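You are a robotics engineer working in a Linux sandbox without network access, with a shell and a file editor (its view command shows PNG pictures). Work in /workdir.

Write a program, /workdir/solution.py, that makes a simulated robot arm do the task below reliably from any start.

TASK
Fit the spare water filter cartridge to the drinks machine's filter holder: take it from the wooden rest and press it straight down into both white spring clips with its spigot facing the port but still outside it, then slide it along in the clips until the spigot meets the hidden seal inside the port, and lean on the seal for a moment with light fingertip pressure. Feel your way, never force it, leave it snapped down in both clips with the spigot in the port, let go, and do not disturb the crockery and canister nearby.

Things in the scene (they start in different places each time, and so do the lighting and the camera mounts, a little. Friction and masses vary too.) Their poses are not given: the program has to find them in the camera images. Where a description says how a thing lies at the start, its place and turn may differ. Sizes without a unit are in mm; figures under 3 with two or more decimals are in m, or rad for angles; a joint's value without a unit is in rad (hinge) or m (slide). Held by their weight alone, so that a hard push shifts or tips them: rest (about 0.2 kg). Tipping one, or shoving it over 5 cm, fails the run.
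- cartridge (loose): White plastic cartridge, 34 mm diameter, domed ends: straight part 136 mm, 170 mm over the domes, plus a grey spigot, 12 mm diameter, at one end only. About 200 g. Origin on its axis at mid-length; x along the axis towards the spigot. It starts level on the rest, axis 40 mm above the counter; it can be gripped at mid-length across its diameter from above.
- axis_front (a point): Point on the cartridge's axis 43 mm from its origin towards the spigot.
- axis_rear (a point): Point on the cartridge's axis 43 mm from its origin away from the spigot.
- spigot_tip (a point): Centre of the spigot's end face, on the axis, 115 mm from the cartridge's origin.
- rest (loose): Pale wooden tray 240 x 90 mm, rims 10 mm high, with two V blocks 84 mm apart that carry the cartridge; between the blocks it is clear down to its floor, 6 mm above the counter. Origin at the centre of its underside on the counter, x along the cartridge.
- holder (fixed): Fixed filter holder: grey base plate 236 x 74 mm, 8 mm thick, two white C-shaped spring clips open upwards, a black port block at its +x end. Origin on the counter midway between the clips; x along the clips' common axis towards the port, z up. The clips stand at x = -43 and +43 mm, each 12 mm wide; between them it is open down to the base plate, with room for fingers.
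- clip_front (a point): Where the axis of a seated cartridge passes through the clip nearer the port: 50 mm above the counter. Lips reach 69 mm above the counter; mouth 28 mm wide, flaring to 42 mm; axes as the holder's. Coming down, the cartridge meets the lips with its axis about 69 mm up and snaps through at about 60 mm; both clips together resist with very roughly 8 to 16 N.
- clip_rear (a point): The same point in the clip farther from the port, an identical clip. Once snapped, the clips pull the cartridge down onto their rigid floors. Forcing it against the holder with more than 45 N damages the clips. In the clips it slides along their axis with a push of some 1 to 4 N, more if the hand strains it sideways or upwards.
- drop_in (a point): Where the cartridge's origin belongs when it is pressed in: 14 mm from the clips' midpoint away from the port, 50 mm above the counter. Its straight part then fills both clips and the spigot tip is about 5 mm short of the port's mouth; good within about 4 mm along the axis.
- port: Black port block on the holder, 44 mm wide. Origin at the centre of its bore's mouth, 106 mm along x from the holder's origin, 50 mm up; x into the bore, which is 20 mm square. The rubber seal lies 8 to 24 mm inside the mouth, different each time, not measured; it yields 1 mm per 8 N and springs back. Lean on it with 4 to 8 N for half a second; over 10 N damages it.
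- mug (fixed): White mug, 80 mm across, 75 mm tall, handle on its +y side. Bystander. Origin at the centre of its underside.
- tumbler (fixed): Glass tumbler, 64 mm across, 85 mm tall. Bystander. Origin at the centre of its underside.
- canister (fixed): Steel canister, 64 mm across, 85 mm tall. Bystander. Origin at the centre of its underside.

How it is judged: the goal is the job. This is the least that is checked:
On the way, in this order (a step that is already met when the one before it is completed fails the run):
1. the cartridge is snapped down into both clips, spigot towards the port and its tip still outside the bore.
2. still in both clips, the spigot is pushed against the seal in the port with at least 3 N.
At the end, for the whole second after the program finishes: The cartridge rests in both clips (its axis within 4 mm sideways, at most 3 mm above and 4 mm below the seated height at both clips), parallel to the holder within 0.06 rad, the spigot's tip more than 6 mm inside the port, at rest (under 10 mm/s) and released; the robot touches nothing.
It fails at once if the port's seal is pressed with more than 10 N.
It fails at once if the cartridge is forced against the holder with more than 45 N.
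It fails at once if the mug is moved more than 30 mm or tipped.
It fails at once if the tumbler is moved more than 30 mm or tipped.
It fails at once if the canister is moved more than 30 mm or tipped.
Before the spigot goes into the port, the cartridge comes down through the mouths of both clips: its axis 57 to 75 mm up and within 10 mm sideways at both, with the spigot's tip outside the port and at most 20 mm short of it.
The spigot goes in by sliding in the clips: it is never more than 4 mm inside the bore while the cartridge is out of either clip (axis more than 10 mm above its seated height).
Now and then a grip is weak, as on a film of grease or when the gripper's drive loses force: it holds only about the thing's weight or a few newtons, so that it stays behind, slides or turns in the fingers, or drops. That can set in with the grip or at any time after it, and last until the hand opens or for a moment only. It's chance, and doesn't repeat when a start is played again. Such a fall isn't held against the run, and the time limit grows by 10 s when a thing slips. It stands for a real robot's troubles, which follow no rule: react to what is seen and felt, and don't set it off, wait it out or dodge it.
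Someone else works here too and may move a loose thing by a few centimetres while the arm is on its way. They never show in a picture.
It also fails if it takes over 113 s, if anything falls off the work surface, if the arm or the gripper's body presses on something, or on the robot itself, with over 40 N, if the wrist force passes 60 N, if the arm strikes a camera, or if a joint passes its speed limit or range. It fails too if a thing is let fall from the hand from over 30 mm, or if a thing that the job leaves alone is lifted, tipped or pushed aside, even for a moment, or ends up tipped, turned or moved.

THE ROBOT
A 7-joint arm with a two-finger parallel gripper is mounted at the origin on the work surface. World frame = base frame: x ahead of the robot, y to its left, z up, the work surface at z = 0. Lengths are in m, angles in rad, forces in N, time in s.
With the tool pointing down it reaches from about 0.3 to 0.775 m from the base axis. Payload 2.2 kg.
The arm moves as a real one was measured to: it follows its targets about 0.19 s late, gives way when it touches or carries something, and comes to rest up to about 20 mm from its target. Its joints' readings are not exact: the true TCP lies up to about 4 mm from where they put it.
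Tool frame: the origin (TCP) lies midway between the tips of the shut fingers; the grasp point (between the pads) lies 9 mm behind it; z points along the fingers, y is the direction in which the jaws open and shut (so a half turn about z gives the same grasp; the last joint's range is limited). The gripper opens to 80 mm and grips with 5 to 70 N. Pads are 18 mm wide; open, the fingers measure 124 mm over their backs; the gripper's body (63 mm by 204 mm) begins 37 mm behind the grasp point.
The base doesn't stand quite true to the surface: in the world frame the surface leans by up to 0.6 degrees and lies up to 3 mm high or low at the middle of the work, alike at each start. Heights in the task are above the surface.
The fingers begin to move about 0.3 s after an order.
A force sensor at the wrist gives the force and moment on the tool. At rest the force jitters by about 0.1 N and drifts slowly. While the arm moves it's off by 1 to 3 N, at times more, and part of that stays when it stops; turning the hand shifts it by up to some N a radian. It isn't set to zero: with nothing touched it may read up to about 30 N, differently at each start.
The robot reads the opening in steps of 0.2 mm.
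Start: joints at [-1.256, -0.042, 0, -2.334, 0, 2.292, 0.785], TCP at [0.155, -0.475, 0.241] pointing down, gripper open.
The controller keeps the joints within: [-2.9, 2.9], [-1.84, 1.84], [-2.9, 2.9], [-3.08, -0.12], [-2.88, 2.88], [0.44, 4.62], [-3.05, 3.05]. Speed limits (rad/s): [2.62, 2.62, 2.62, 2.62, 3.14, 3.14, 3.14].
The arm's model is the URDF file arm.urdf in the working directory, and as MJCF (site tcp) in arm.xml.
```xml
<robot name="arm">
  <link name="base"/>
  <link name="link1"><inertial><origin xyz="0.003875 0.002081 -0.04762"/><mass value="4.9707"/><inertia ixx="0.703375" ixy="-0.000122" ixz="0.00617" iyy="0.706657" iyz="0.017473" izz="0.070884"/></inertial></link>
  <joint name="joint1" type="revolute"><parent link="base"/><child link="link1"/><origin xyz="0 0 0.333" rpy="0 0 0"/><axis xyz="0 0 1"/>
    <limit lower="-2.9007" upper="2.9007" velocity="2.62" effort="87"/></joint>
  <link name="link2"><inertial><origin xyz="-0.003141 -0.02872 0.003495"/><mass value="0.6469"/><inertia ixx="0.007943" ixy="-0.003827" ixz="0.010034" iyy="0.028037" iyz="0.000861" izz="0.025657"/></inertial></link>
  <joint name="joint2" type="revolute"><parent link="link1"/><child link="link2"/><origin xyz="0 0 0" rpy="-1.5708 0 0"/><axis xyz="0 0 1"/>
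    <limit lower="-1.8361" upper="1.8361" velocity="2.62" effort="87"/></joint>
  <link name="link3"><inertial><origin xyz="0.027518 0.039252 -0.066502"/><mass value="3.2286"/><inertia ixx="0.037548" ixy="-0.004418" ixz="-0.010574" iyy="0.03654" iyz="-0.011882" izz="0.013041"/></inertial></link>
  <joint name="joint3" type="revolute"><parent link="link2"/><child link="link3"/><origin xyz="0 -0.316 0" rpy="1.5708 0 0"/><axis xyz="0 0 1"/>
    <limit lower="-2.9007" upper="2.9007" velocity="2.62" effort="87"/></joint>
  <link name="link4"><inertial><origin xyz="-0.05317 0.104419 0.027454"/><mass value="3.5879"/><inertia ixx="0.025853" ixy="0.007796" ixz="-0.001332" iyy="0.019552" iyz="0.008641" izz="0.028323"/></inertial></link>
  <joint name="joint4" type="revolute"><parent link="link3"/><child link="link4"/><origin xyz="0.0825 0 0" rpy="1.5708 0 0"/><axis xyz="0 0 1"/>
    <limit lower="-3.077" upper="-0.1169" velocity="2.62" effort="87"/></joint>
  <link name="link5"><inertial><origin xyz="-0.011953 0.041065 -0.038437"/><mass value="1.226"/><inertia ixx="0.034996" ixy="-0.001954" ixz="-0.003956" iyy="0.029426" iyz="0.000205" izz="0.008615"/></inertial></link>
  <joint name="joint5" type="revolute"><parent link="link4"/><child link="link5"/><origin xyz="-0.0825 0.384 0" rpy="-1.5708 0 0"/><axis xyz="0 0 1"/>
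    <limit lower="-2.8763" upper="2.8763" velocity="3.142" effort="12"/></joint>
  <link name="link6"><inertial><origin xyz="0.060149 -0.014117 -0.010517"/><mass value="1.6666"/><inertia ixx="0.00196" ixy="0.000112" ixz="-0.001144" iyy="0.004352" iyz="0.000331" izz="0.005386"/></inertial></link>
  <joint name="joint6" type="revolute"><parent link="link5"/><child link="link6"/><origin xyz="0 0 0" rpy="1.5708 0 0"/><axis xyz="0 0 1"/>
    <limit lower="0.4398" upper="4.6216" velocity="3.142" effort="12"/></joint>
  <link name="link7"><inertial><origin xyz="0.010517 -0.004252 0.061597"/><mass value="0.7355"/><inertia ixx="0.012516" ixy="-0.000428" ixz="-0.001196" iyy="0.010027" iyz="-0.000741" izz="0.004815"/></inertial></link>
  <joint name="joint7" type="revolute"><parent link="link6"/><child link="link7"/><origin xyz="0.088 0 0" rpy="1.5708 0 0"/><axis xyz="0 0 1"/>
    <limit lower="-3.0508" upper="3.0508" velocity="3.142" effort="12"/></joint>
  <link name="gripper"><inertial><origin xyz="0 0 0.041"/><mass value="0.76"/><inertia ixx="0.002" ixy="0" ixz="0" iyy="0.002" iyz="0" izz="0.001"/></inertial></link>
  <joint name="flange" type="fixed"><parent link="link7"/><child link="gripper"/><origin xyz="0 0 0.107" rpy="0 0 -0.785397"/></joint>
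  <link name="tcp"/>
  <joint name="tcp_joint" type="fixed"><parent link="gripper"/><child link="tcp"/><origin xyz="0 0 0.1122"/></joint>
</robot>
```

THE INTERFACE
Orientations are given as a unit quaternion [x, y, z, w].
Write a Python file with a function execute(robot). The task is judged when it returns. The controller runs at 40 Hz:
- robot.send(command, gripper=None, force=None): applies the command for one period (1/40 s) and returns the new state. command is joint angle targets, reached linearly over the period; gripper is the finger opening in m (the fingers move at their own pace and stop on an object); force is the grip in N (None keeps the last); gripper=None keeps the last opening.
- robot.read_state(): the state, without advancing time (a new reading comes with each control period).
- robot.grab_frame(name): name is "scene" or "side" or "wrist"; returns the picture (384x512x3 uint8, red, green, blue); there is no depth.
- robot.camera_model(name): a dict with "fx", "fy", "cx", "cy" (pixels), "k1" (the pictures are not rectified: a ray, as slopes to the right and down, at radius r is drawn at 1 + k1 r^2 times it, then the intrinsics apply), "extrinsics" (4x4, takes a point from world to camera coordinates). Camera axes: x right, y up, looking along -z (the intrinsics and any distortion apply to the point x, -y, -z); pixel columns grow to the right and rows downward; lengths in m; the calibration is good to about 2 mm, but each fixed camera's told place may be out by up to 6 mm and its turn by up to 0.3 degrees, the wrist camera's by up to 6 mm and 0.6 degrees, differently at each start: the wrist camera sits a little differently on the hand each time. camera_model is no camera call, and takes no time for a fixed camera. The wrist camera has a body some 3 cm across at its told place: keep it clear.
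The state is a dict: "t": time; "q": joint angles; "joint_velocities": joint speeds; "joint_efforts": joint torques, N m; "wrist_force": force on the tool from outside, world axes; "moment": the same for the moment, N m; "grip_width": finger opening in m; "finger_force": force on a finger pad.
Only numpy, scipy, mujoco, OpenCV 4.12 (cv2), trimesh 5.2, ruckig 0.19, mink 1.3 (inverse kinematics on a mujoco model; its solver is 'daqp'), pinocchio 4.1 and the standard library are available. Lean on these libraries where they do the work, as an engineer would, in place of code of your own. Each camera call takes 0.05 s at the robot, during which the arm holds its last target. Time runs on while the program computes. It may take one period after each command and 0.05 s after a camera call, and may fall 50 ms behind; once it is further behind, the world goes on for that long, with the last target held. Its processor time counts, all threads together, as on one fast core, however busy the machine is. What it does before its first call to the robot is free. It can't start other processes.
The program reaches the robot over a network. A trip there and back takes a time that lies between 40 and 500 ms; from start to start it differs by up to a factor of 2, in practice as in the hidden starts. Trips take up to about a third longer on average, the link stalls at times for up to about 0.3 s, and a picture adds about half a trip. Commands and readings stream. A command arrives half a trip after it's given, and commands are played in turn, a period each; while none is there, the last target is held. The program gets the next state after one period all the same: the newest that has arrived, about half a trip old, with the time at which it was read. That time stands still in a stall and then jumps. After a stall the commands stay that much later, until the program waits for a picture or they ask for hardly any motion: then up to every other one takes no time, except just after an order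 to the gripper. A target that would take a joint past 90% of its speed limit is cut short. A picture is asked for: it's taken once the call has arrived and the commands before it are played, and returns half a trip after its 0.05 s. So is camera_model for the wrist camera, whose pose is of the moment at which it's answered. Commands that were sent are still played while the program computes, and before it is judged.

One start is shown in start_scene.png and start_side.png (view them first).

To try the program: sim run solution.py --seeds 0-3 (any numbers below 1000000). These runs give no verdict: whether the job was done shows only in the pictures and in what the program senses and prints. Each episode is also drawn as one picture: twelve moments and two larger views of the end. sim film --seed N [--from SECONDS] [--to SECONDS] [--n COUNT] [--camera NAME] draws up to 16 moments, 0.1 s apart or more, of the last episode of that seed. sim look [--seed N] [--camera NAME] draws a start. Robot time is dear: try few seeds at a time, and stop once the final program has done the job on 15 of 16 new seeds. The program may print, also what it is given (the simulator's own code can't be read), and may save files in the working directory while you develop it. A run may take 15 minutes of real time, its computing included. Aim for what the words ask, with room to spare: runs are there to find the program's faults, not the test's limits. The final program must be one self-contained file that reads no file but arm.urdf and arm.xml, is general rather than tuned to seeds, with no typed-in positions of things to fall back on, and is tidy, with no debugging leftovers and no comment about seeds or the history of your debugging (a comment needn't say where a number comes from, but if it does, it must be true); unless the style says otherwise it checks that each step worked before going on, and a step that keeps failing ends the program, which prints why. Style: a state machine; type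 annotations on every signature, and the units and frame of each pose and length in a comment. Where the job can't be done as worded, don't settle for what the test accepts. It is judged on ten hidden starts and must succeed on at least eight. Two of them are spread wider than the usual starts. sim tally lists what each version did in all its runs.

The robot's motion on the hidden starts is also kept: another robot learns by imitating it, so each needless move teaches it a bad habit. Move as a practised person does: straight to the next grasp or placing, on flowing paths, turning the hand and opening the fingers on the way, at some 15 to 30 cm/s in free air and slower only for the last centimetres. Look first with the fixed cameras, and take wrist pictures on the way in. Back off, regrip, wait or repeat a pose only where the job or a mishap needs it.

View /workdir/start_scene.png

View /workdir/start_side.png

```bash
cd /workdir; ls -la; cat arm.xml; sim --help; sim run --help; sim look --help; sim film --help; nproc; python -V
```

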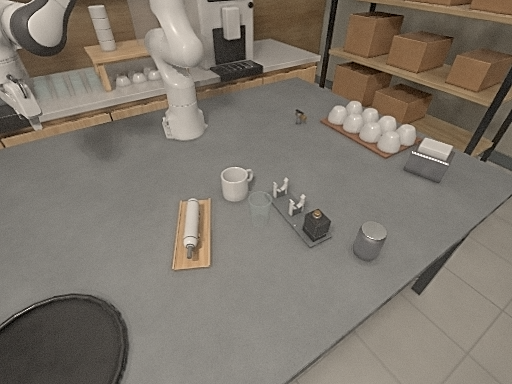

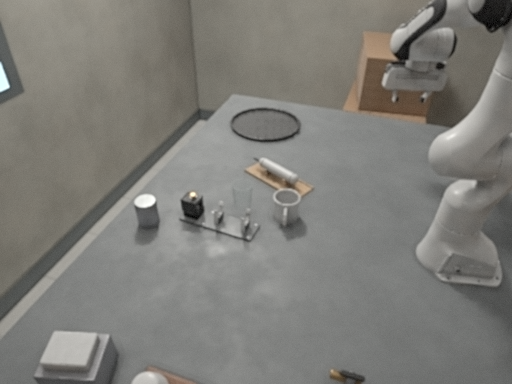

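```text
total 552
drwxr-xr-x  3 agent agent   4096 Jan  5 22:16 .
drwxr-xr-x 23 root  root    4096 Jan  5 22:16 ..
-rw-r--r--  1 agent agent   3568 Jan  1  1970 arm.urdf
-rw-r--r--  1 agent agent   2541 Jan  1  1970 arm.xml
drwxr-xr-x  2 agent agent   4096 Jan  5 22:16 pics
-rw-r--r--  1 agent agent 295588 Jan  1  1970 start_scene.png
-rw-r--r--  1 agent agent 241825 Jan  1  1970 start_side.png
<mujoco model="arm">
  <compiler angle="radian" eulerseq="XYZ"/>
  <worldbody>
    <body name="link1" pos="0 0 0.333" euler="0 0 0">
      <joint name="joint1" axis="0 0 1" range="-2.9007 2.9007" armature="0.0796"/>
      <inertial pos="0.003875 0.002081 -0.04762" mass="4.9707" fullinertia="0.703375 0.706657 0.070884 -0.000122 0.00617 0.017473"/>
      <body name="link2" pos="0 0 0" euler="-1.5708 0 0">
        <joint name="joint2" axis="0 0 1" range="-1.8361 1.8361" armature="0.0638"/>
        <inertial pos="-0.003141 -0.02872 0.003495" mass="0.6469" fullinertia="0.007943 0.028037 0.025657 -0.003827 0.010034 0.000861"/>
        <body name="link3" pos="0 -0.316 0" euler="1.5708 0 0">
          <joint name="joint3" axis="0 0 1" range="-2.9007 2.9007" armature="0.0486"/>
          <inertial pos="0.027518 0.039252 -0.066502" mass="3.2286" fullinertia="0.037548 0.03654 0.013041 -0.004418 -0.010574 -0.011882"/>
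          <body name="link4" pos="0.0825 0 0" euler="1.5708 0 0">
            <joint name="joint4" axis="0 0 1" range="-3.077 -0.1169" armature="0.003"/>
            <inertial pos="-0.05317 0.104419 0.027454" mass="3.5879" fullinertia="0.025853 0.019552 0.028323 0.007796 -0.001332 0.008641"/>
            <body name="link5" pos="-0.0825 0.384 0" euler="-1.5708 0 0">
              <joint name="joint5" axis="0 0 1" range="-2.8763 2.8763" armature="0.0366"/>
              <inertial pos="-0.011953 0.041065 -0.038437" mass="1.226" fullinertia="0.034996 0.029426 0.008615 -0.001954 -0.003956 0.000205"/>
              <body name="link6" pos="0 0 0" euler="1.5708 0 0">
                <joint name="joint6" axis="0 0 1" range="0.4398 4.6216" armature="0.018"/>
                <inertial pos="0.060149 -0.014117 -0.010517" mass="1.6666" fullinertia="0.00196 0.004352 0.005386 0.000112 -0.001144 0.000331"/>
                <body name="link7" pos="0.088 0 0" euler="1.5708 0 0">
                  <joint name="joint7" axis="0 0 1" range="-3.0508 3.0508" armature="0.0182"/>
                  <inertial pos="0.010517 -0.004252 0.061597" mass="0.7355" fullinertia="0.012516 0.010027 0.004815 -0.000428 -0.001196 -0.000741"/>
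                  <body name="gripper" pos="0 0 0.107" euler="0 0 -0.785397">
                    <inertial pos="0 0 0.041" mass="0.76" diaginertia="0.002 0.002 0.001"/>
                    <site name="tcp" pos="0 0 0.1122"/>
                  </body>
                </body>
              </body>
            </body>
          </body>
        </body>
      </body>
    </body>
  </worldbody>
</mujoco>usage: sim [-h] {run,look,film,tally} ...

positional arguments:
  {run,look,film,tally}

options:
  -h, --help            show this help message and exit
usage: sim run [-h] [--seeds SEEDS] [--film] program

positional arguments:
  program

options:
  -h, --help     show this help message and exit
  --seeds SEEDS
  --film
usage: sim look [-h] [--seed SEED] [--camera CAMERA]

options:
  -h, --help       show this help message and exit
  --seed SEED
  --camera CAMERA
usage: sim film [-h] [--seed SEED] [--from START] [--to STOP] [--n N]
                [--camera CAMERA]

options:
  -h, --help       show this help message and exit
  --seed SEED
  --from START
  --to STOP
  --n N
  --camera CAMERA
4
Python 3.13.15
```

```bash
cd /workdir; for s in 1 2 3; do sim look --seed $s; done; sim look --seed 1 --camera wrist; ls pics; sim tally
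```

```text
picture: /workdir/pics/look_1.png
picture: /workdir/pics/look_2.png
picture: /workdir/pics/look_3.png
picture: /workdir/pics/look_4.png
look_1.png
look_2.png
look_3.png
look_4.png
no runs yet
```

View /workdir/pics/look_1.png

View /workdir/pics/look_2.png

View /workdir/pics/look_4.png

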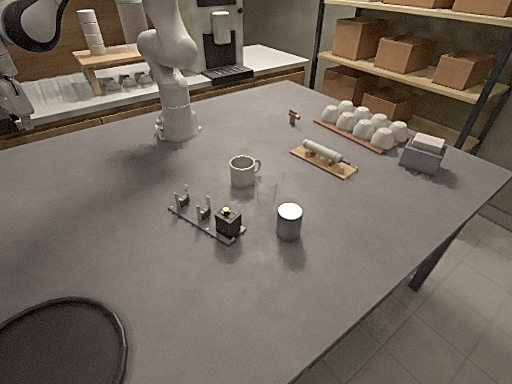

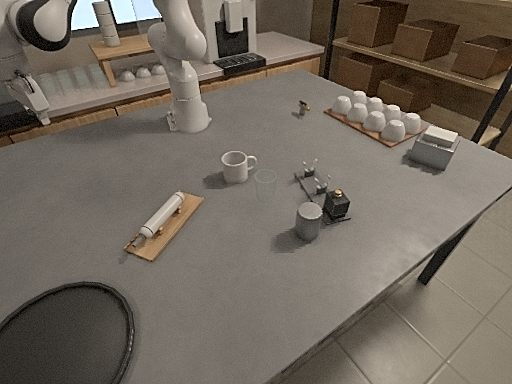

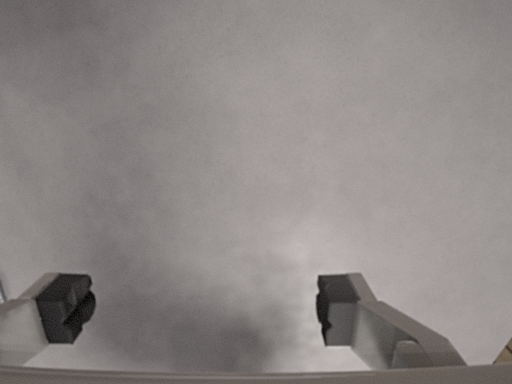

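```bash
cd /workdir; mkdir -p data dev; cat > dev/probe0.py <<'E'
import numpy as np, pickle, os, time
def execute(robot):
    d={}
    s=robot.read_state(); print(s)
    for n in ("scene","side","wrist"):
        d[n]=robot.grab_frame(n); d[n+"_m"]=robot.camera_model(n); print(n,robot.read_state()["t"])
    d["state"]=robot.read_state()
    k=int(abs(d["scene_m"]["extrinsics"][0][3])*1e7)
    pickle.dump(d,open(f"/workdir/data/start_{k}.pkl","wb"))
    print(k)
    np.set_printoptions(precision=4,suppress=True)
    for n in ("scene","side","wrist"):
        m=d[n+"_m"]; print(n,{k:v for k,v in m.items() if k!="extrinsics"}); print(np.linalg.inv(np.array(m["extrinsics"])))
E
sim run dev/probe0.py --seeds 0-1; ls data pics
```

```text
seed 0: ran (3.45 s)
  peaks (forces smoothed over 0.04 s; joint_speed as a share of its limit): {'wrist_N': 0.06, 'joint_speed': 0.0}
  printed:
    {'t': 0.0, 'q': array([-1.25611177e+00, -3.52758868e-02,  1.22137179e-04, -2.33417953e+00,
           -6.53837075e-08,  2.29246124e+00,  7.85421955e-01]), 'joint_velocities': array([-0.00108306, -0.00101163, -0.00089556, -0.00055633,  0.00033876,
            0.00172732,  0.00025849]), 'joint_efforts': array([ 1.68130009e-02, -2.76764041e+01,  9.71243204e-03,  2.14362277e+01,
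            4.70698901e-01,  2.50080354e+00,  1.13773771e-02]), 'wrist_force': array([  5.11831759,   9.97616337, -16.71892451]), 'moment': array([ 0.32495869, -0.01172061,  0.0893361 ]), 'finger_force': 0.0, 'grip_width': 0.080541}
    scene 0.3917
    side 0.9833
    wrist 1.9083
    2959226
    scene {'fx': 273.54012637707456, 'fy': 273.54012637707456, 'cx': 256.0186338005033, 'cy': 190.70417525136835, 'k1': -0.027960910252727397}
    [[ 0.5556 -0.555   0.619   1.0404]
     [ 0.8314  0.3646 -0.4194 -0.3443]
     [ 0.0071  0.7477  0.664   0.5796]
     [ 0.      0.      0.      1.    ]]
    side {'fx': 381.51938737511927, 'fy': 381.51938737511927, 'cx': 256.1779056981722, 'cy': 195.63989611293934, 'k1': -0.059976816308025156}
    [[-0.9409  0.2156 -0.2612  0.2664]
     [-0.3382 -0.5594  0.7568  0.8411]
     [ 0.017   0.8004  0.5993  0.7455]
     [ 0.      0.      0.      1.    ]]
    wrist {'fx': 304.1180399023873, 'fy': 304.1180399023873, 'cx': 254.47277396859226, 'cy': 186.79623797212435, 'k1': -0.05910599451203302}
    [[-0.9509  0.2937  0.0973  0.1635]
     [-0.3094 -0.9032 -0.2977 -0.542 ]
     [ 0.0004 -0.3132  0.9497  0.3305]
     [ 0.      0.      0.      1.    ]]
seed 1: ran (3.08 s)
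  peaks (forces smoothed over 0.04 s; joint_speed as a share of its limit): {'wrist_N': 0.06, 'joint_speed': 0.0}
  printed:
    {'t': 0.0, 'q': array([-1.25609768e+00, -3.52629778e-02,  1.02493197e-04, -2.33419355e+00,
            3.91369839e-06,  2.29249850e+00,  7.85394113e-01]), 'joint_velocities': array([-0.00093094, -0.00062531,  0.00108911,  0.00034359,  0.00046934,
            0.00093771,  0.00055652]), 'joint_efforts': array([ 1.92179714e-02, -2.76585088e+01,  1.83153383e-02,  2.14575300e+01,
            4.86639776e-01,  2.50767657e+00,  1.10971854e-02]), 'wrist_force': array([ 1.52395099, -9.41163584, -4.3085315 ]), 'moment': array([ 0.02805651, -0.01892975,  0.02433482]), 'finger_force': 0.0, 'grip_width': 0.080541}
    scene 0.325
    side 0.8417
    wrist 1.6333
    3203908
    scene {'fx': 273.54012637707456, 'fy': 273.54012637707456, 'cx': 256.0186338005033, 'cy': 190.70417525136835, 'k1': -0.027960910252727397}
    [[ 0.5852 -0.5135  0.6276  1.043 ]
     [ 0.8108  0.3594 -0.462  -0.3654]
     [ 0.0116  0.7792  0.6267  0.541 ]
     [ 0.      0.      0.      1.    ]]
    side {'fx': 381.51938737511927, 'fy': 381.51938737511927, 'cx': 256.1779056981722, 'cy': 195.63989611293934, 'k1': -0.059976816308025156}
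    [[-0.9504  0.176  -0.2564  0.266 ]
     [-0.3106 -0.5796  0.7534  0.8553]
     [-0.0161  0.7956  0.6056  0.76  ]
     [ 0.      0.      0.      1.    ]]
    wrist {'fx': 304.1180399023873, 'fy': 304.1180399023873, 'cx': 254.47277396859226, 'cy': 186.79623797212435, 'k1': -0.05910599451203302}
    [[-0.9509  0.2937  0.0973  0.1635]
     [-0.3094 -0.9032 -0.2977 -0.542 ]
     [ 0.0004 -0.3132  0.9497  0.3305]
     [ 0.      0.      0.      1.    ]]
2 run
data:
start_2959226.pkl
start_3203908.pkl

pics:
look_1.png
look_2.png
look_3.png
look_4.png
```

```bash
cd /workdir; mv data/start_2959226.pkl data/s0.pkl; mv data/start_3203908.pkl data/s1.pkl; cat > dev/probe1.py <<'E'
import numpy as np, pickle, os, time
def execute(robot):
    d={}
    for n in ("scene","side"):
        d[n]=robot.grab_frame(n); d[n+"_m"]=robot.camera_model(n)
    k=int(abs(d["scene_m"]["extrinsics"][0][3])*1e7)
    pickle.dump(d,open(f"/workdir/data/start_{k}.pkl","wb"))
    print("key",k)
E
sim run dev/probe1.py --seeds 2-15 > out.txt; grep -E "^seed" out.txt; python - <<'E'
import re,os
t=open('out.txt').read()
for s,k in zip(re.findall(r'seed (\d+):',t),re.findall(r'key (\d+)',t)): os.rename(f'data/start_{k}.pkl',f'data/s{s}.pkl')
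E
cat > dev/common.py <<'E'
import numpy as np, cv2, pickle
def proj(m,P):
    E=np.array(m["extrinsics"]); c=P@E[:3,:3].T+E[:3,3]
    x=c[...,0]/-c[...,2]; y=c[...,1]/c[...,2]; f=1+m["k1"]*(x*x+y*y)
    return np.stack([m["fx"]*x*f+m["cx"],m["fy"]*y*f+m["cy"]],-1)
def ortho(img,m,z,res=0.002):
    X,Y=np.meshgrid(np.arange(0.2,0.9,res),np.arange(0.5,-0.5,-res))
    uv=proj(m,np.stack([X,Y,X*0+z],-1)).astype(np.float32)
    return cv2.remap(img,uv[...,0],uv[...,1],cv2.INTER_CUBIC)
def load(s): return pickle.load(open(f'/workdir/data/s{s}.pkl','rb'))
def save(n,im): cv2.imwrite('/workdir/pics/'+n+'.png',im[...,::-1])
E
cd dev; python - <<'E'
from common import *
for c in ("scene","side"):
    ims=[ortho(load(s)[c],load(s)[c+"_m"],0.008,0.0025) for s in range(16)]
    ims+= [ims[0]*0]*2
    save('o_'+c,np.vstack([np.hstack(ims[i:i+6]) for i in (0,6,12)]))
E
```

View /workdir/pics/o_scene.png

View /workdir/pics/o_side.png

```text
seed 2: ran (2.38 s)
seed 3: ran (2.59 s)
seed 4: ran (2.12 s)
seed 5: ran (2.63 s)
seed 6: ran (2.31 s)
seed 7: ran (2.3 s)
seed 8: ran (2.42 s)
seed 9: ran (2.75 s)
seed 10: ran (2.72 s)
seed 11: ran (2.73 s)
seed 12: ran (2.38 s)
seed 13: ran (2.13 s)
seed 14: ran (2.31 s)
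seed 15: ran (2.58 s)
```

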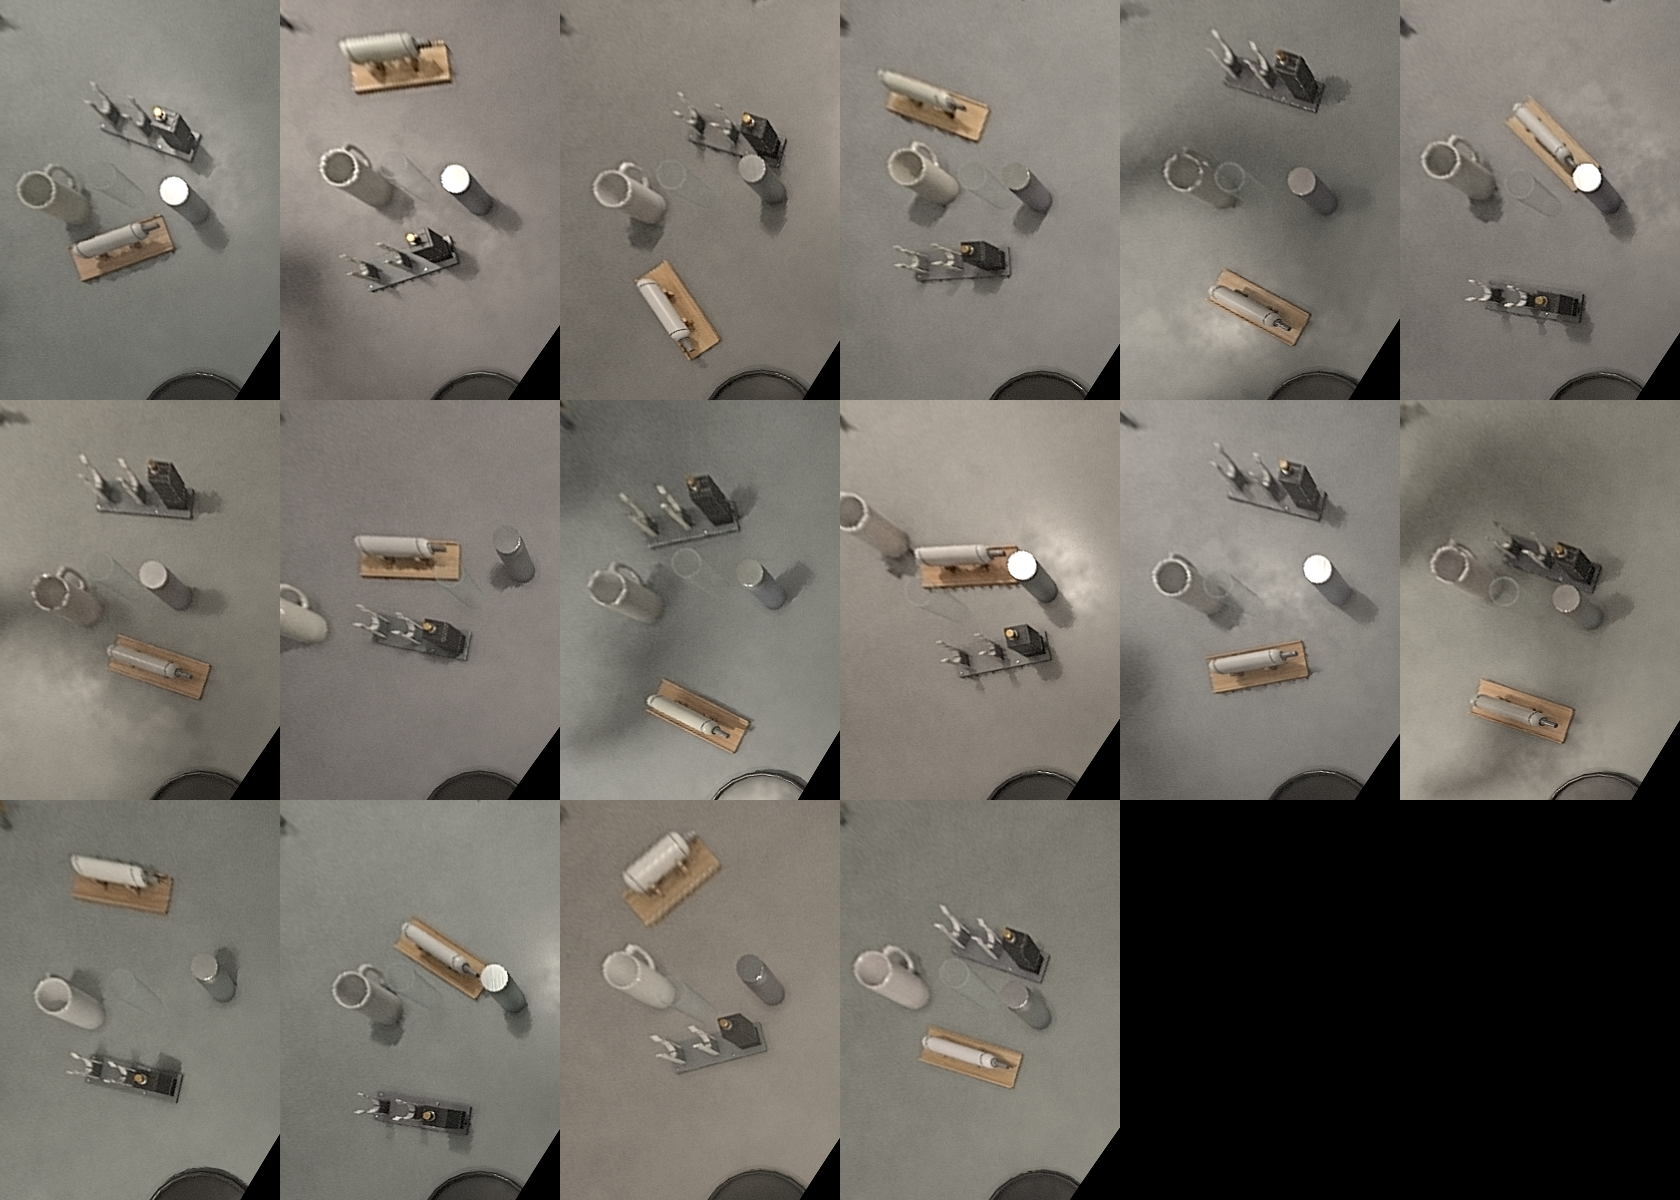

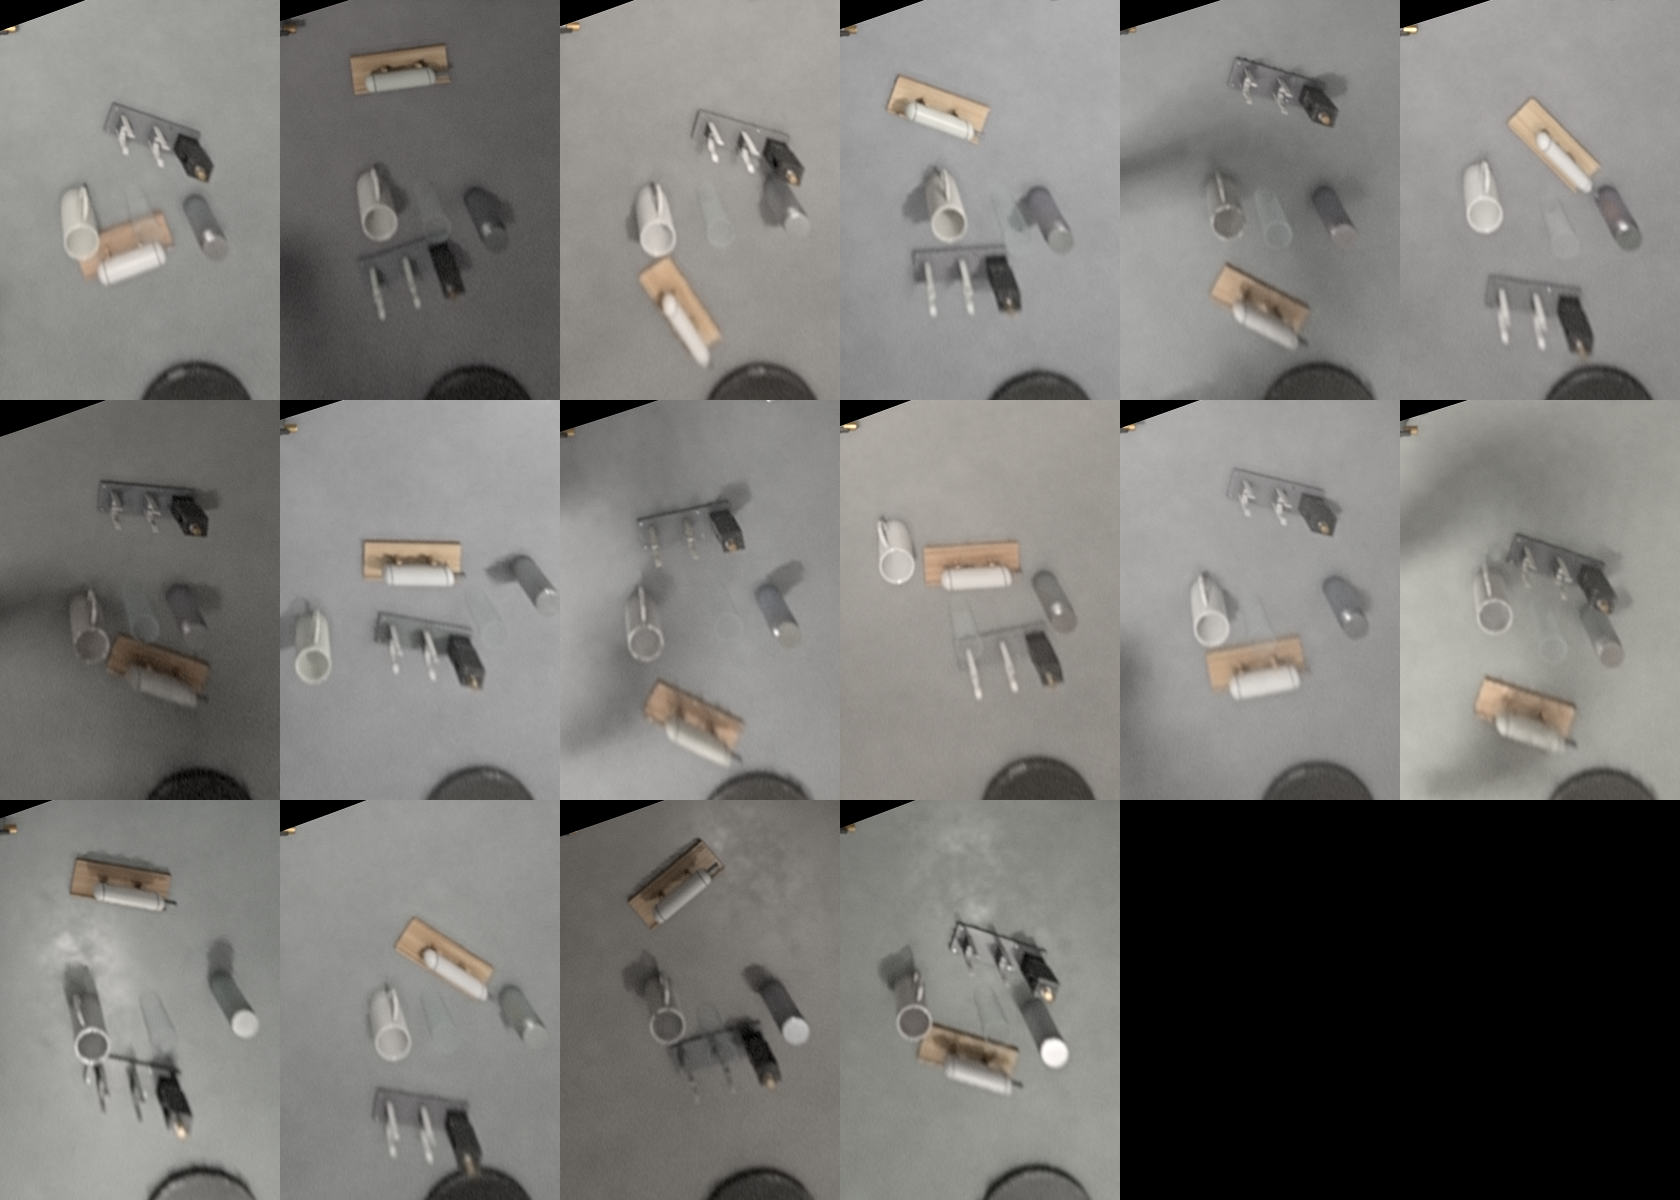

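```bash
cd /workdir; cat > dev/base.py <<'E'
import numpy as np, pickle, mujoco
from scipy.spatial.transform import Rotation as Rot
M=mujoco.MjModel.from_xml_path("/workdir/arm.xml"); D=mujoco.MjData(M)
def fk(q):
    D.qpos[:]=q; mujoco.mj_kinematics(M,D); mujoco.mj_comPos(M,D)
    return D.site_xpos[0].copy(), D.site_xmat[0].reshape(3,3).copy()
def jac(q):
    fk(q); J=np.zeros((6,7)); mujoco.mj_jacSite(M,D,J[:3],J[3:],0); return J
def down(yaw): return Rot.from_euler('z',yaw).as_matrix()@np.diag([1,-1,-1.])
def ik(q,p,yaw):
    q=q.copy()
    for _ in range(4):
        a,R=fk(q); e=np.r_[p-a,Rot.from_matrix(down(yaw)@R.T).as_rotvec(),-q[2]]
        q+=np.linalg.solve(np.vstack([jac(q),np.eye(7)[2]]),e)
    return q
class A:
    def __init__(s,r):
        s.r=r; s.s=r.read_state(); s.q=np.array([-1.256,-0.042,0,-2.334,0,2.292,0.785]); p,R=fk(s.q); s.x=np.r_[p,np.arctan2(R[1,0],R[0,0])]; s.log=[]; s.pics=[]
    def step(s,x,**k):
        s.x=np.array(x); s.q=ik(s.q,s.x[:3],s.x[3]); s.s=s.r.send(s.q,**k); s.log.append(dict(s.s,cmd=s.q.copy(),x=s.x.copy()))
    def move(s,x,T,hold=0):
        a=s.x.copy(); n=int(T*40)
        for i in range(1,n+1):
            u=i/n; s.step(a+(np.array(x)-a)*(10*u**3-15*u**4+6*u**5))
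        for i in range(int(hold*40)): s.step(s.x)
    def pic(s):
        im=s.r.grab_frame("wrist"); s0=s.r.read_state(); m=s.r.camera_model("wrist"); s.pics.append(dict(im=im,m=m,s0=s0,s=s.r.read_state(),n=len(s.log)))
E
cat dev/base.py > dev/probe2.py; cat >> dev/probe2.py <<'E'
def execute(robot):
    a=A(robot); a.pic()
    a.move([0.505,-0.12,0.24,0.35],3,1); a.pic()
    a.move([0.505,-0.12,0.13,0.35],1.2,1); a.pic()
    a.move([0.56,0.178,0.22,-0.35],2,1); a.pic()
    a.move([0.60,0.165,0.14,-0.35],1.2,1); a.pic()
    a.move([0.63,0.165,0.14,-0.35],4,0.5)
    a.move([0.63,0.135,0.14,-0.35],3,0.5)
    a.move([0.63,0.135,0.12,-0.35],3,0.5); a.pic()
    a.move([0.60,0.22,0.13,1.2],2,1); a.pic()
    a.move([0.52,0.19,0.13,1.9],1.5,1); a.pic()
    pickle.dump((a.log,a.pics),open("/workdir/data/p2.pkl","wb"))
E
sim run dev/probe2.py --seeds 0; cd dev; python - <<'E'
from common import *
log,pics=pickle.load(open('../data/p2.pkl','rb'))
ims=[cv2.resize(p['im'],None,fx=2,fy=2,interpolation=cv2.INTER_CUBIC) for p in pics]
save('w1',np.vstack([np.hstack(ims[1:3]),np.hstack(ims[3:5])]))
save('w2',np.vstack([np.hstack(ims[5:7]),np.hstack([ims[7],ims[0]])]))
E
```

View /workdir/pics/w1.png

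View /workdir/pics/w2.png

```text
seed 0: ran (37.68 s)
  peaks (forces smoothed over 0.04 s; joint_speed as a share of its limit): {'wrist_N': 1.05, 'joint_speed': 0.4}
seed 0 drawn, picture: /workdir/pics/film_17_0.png
1 run
```

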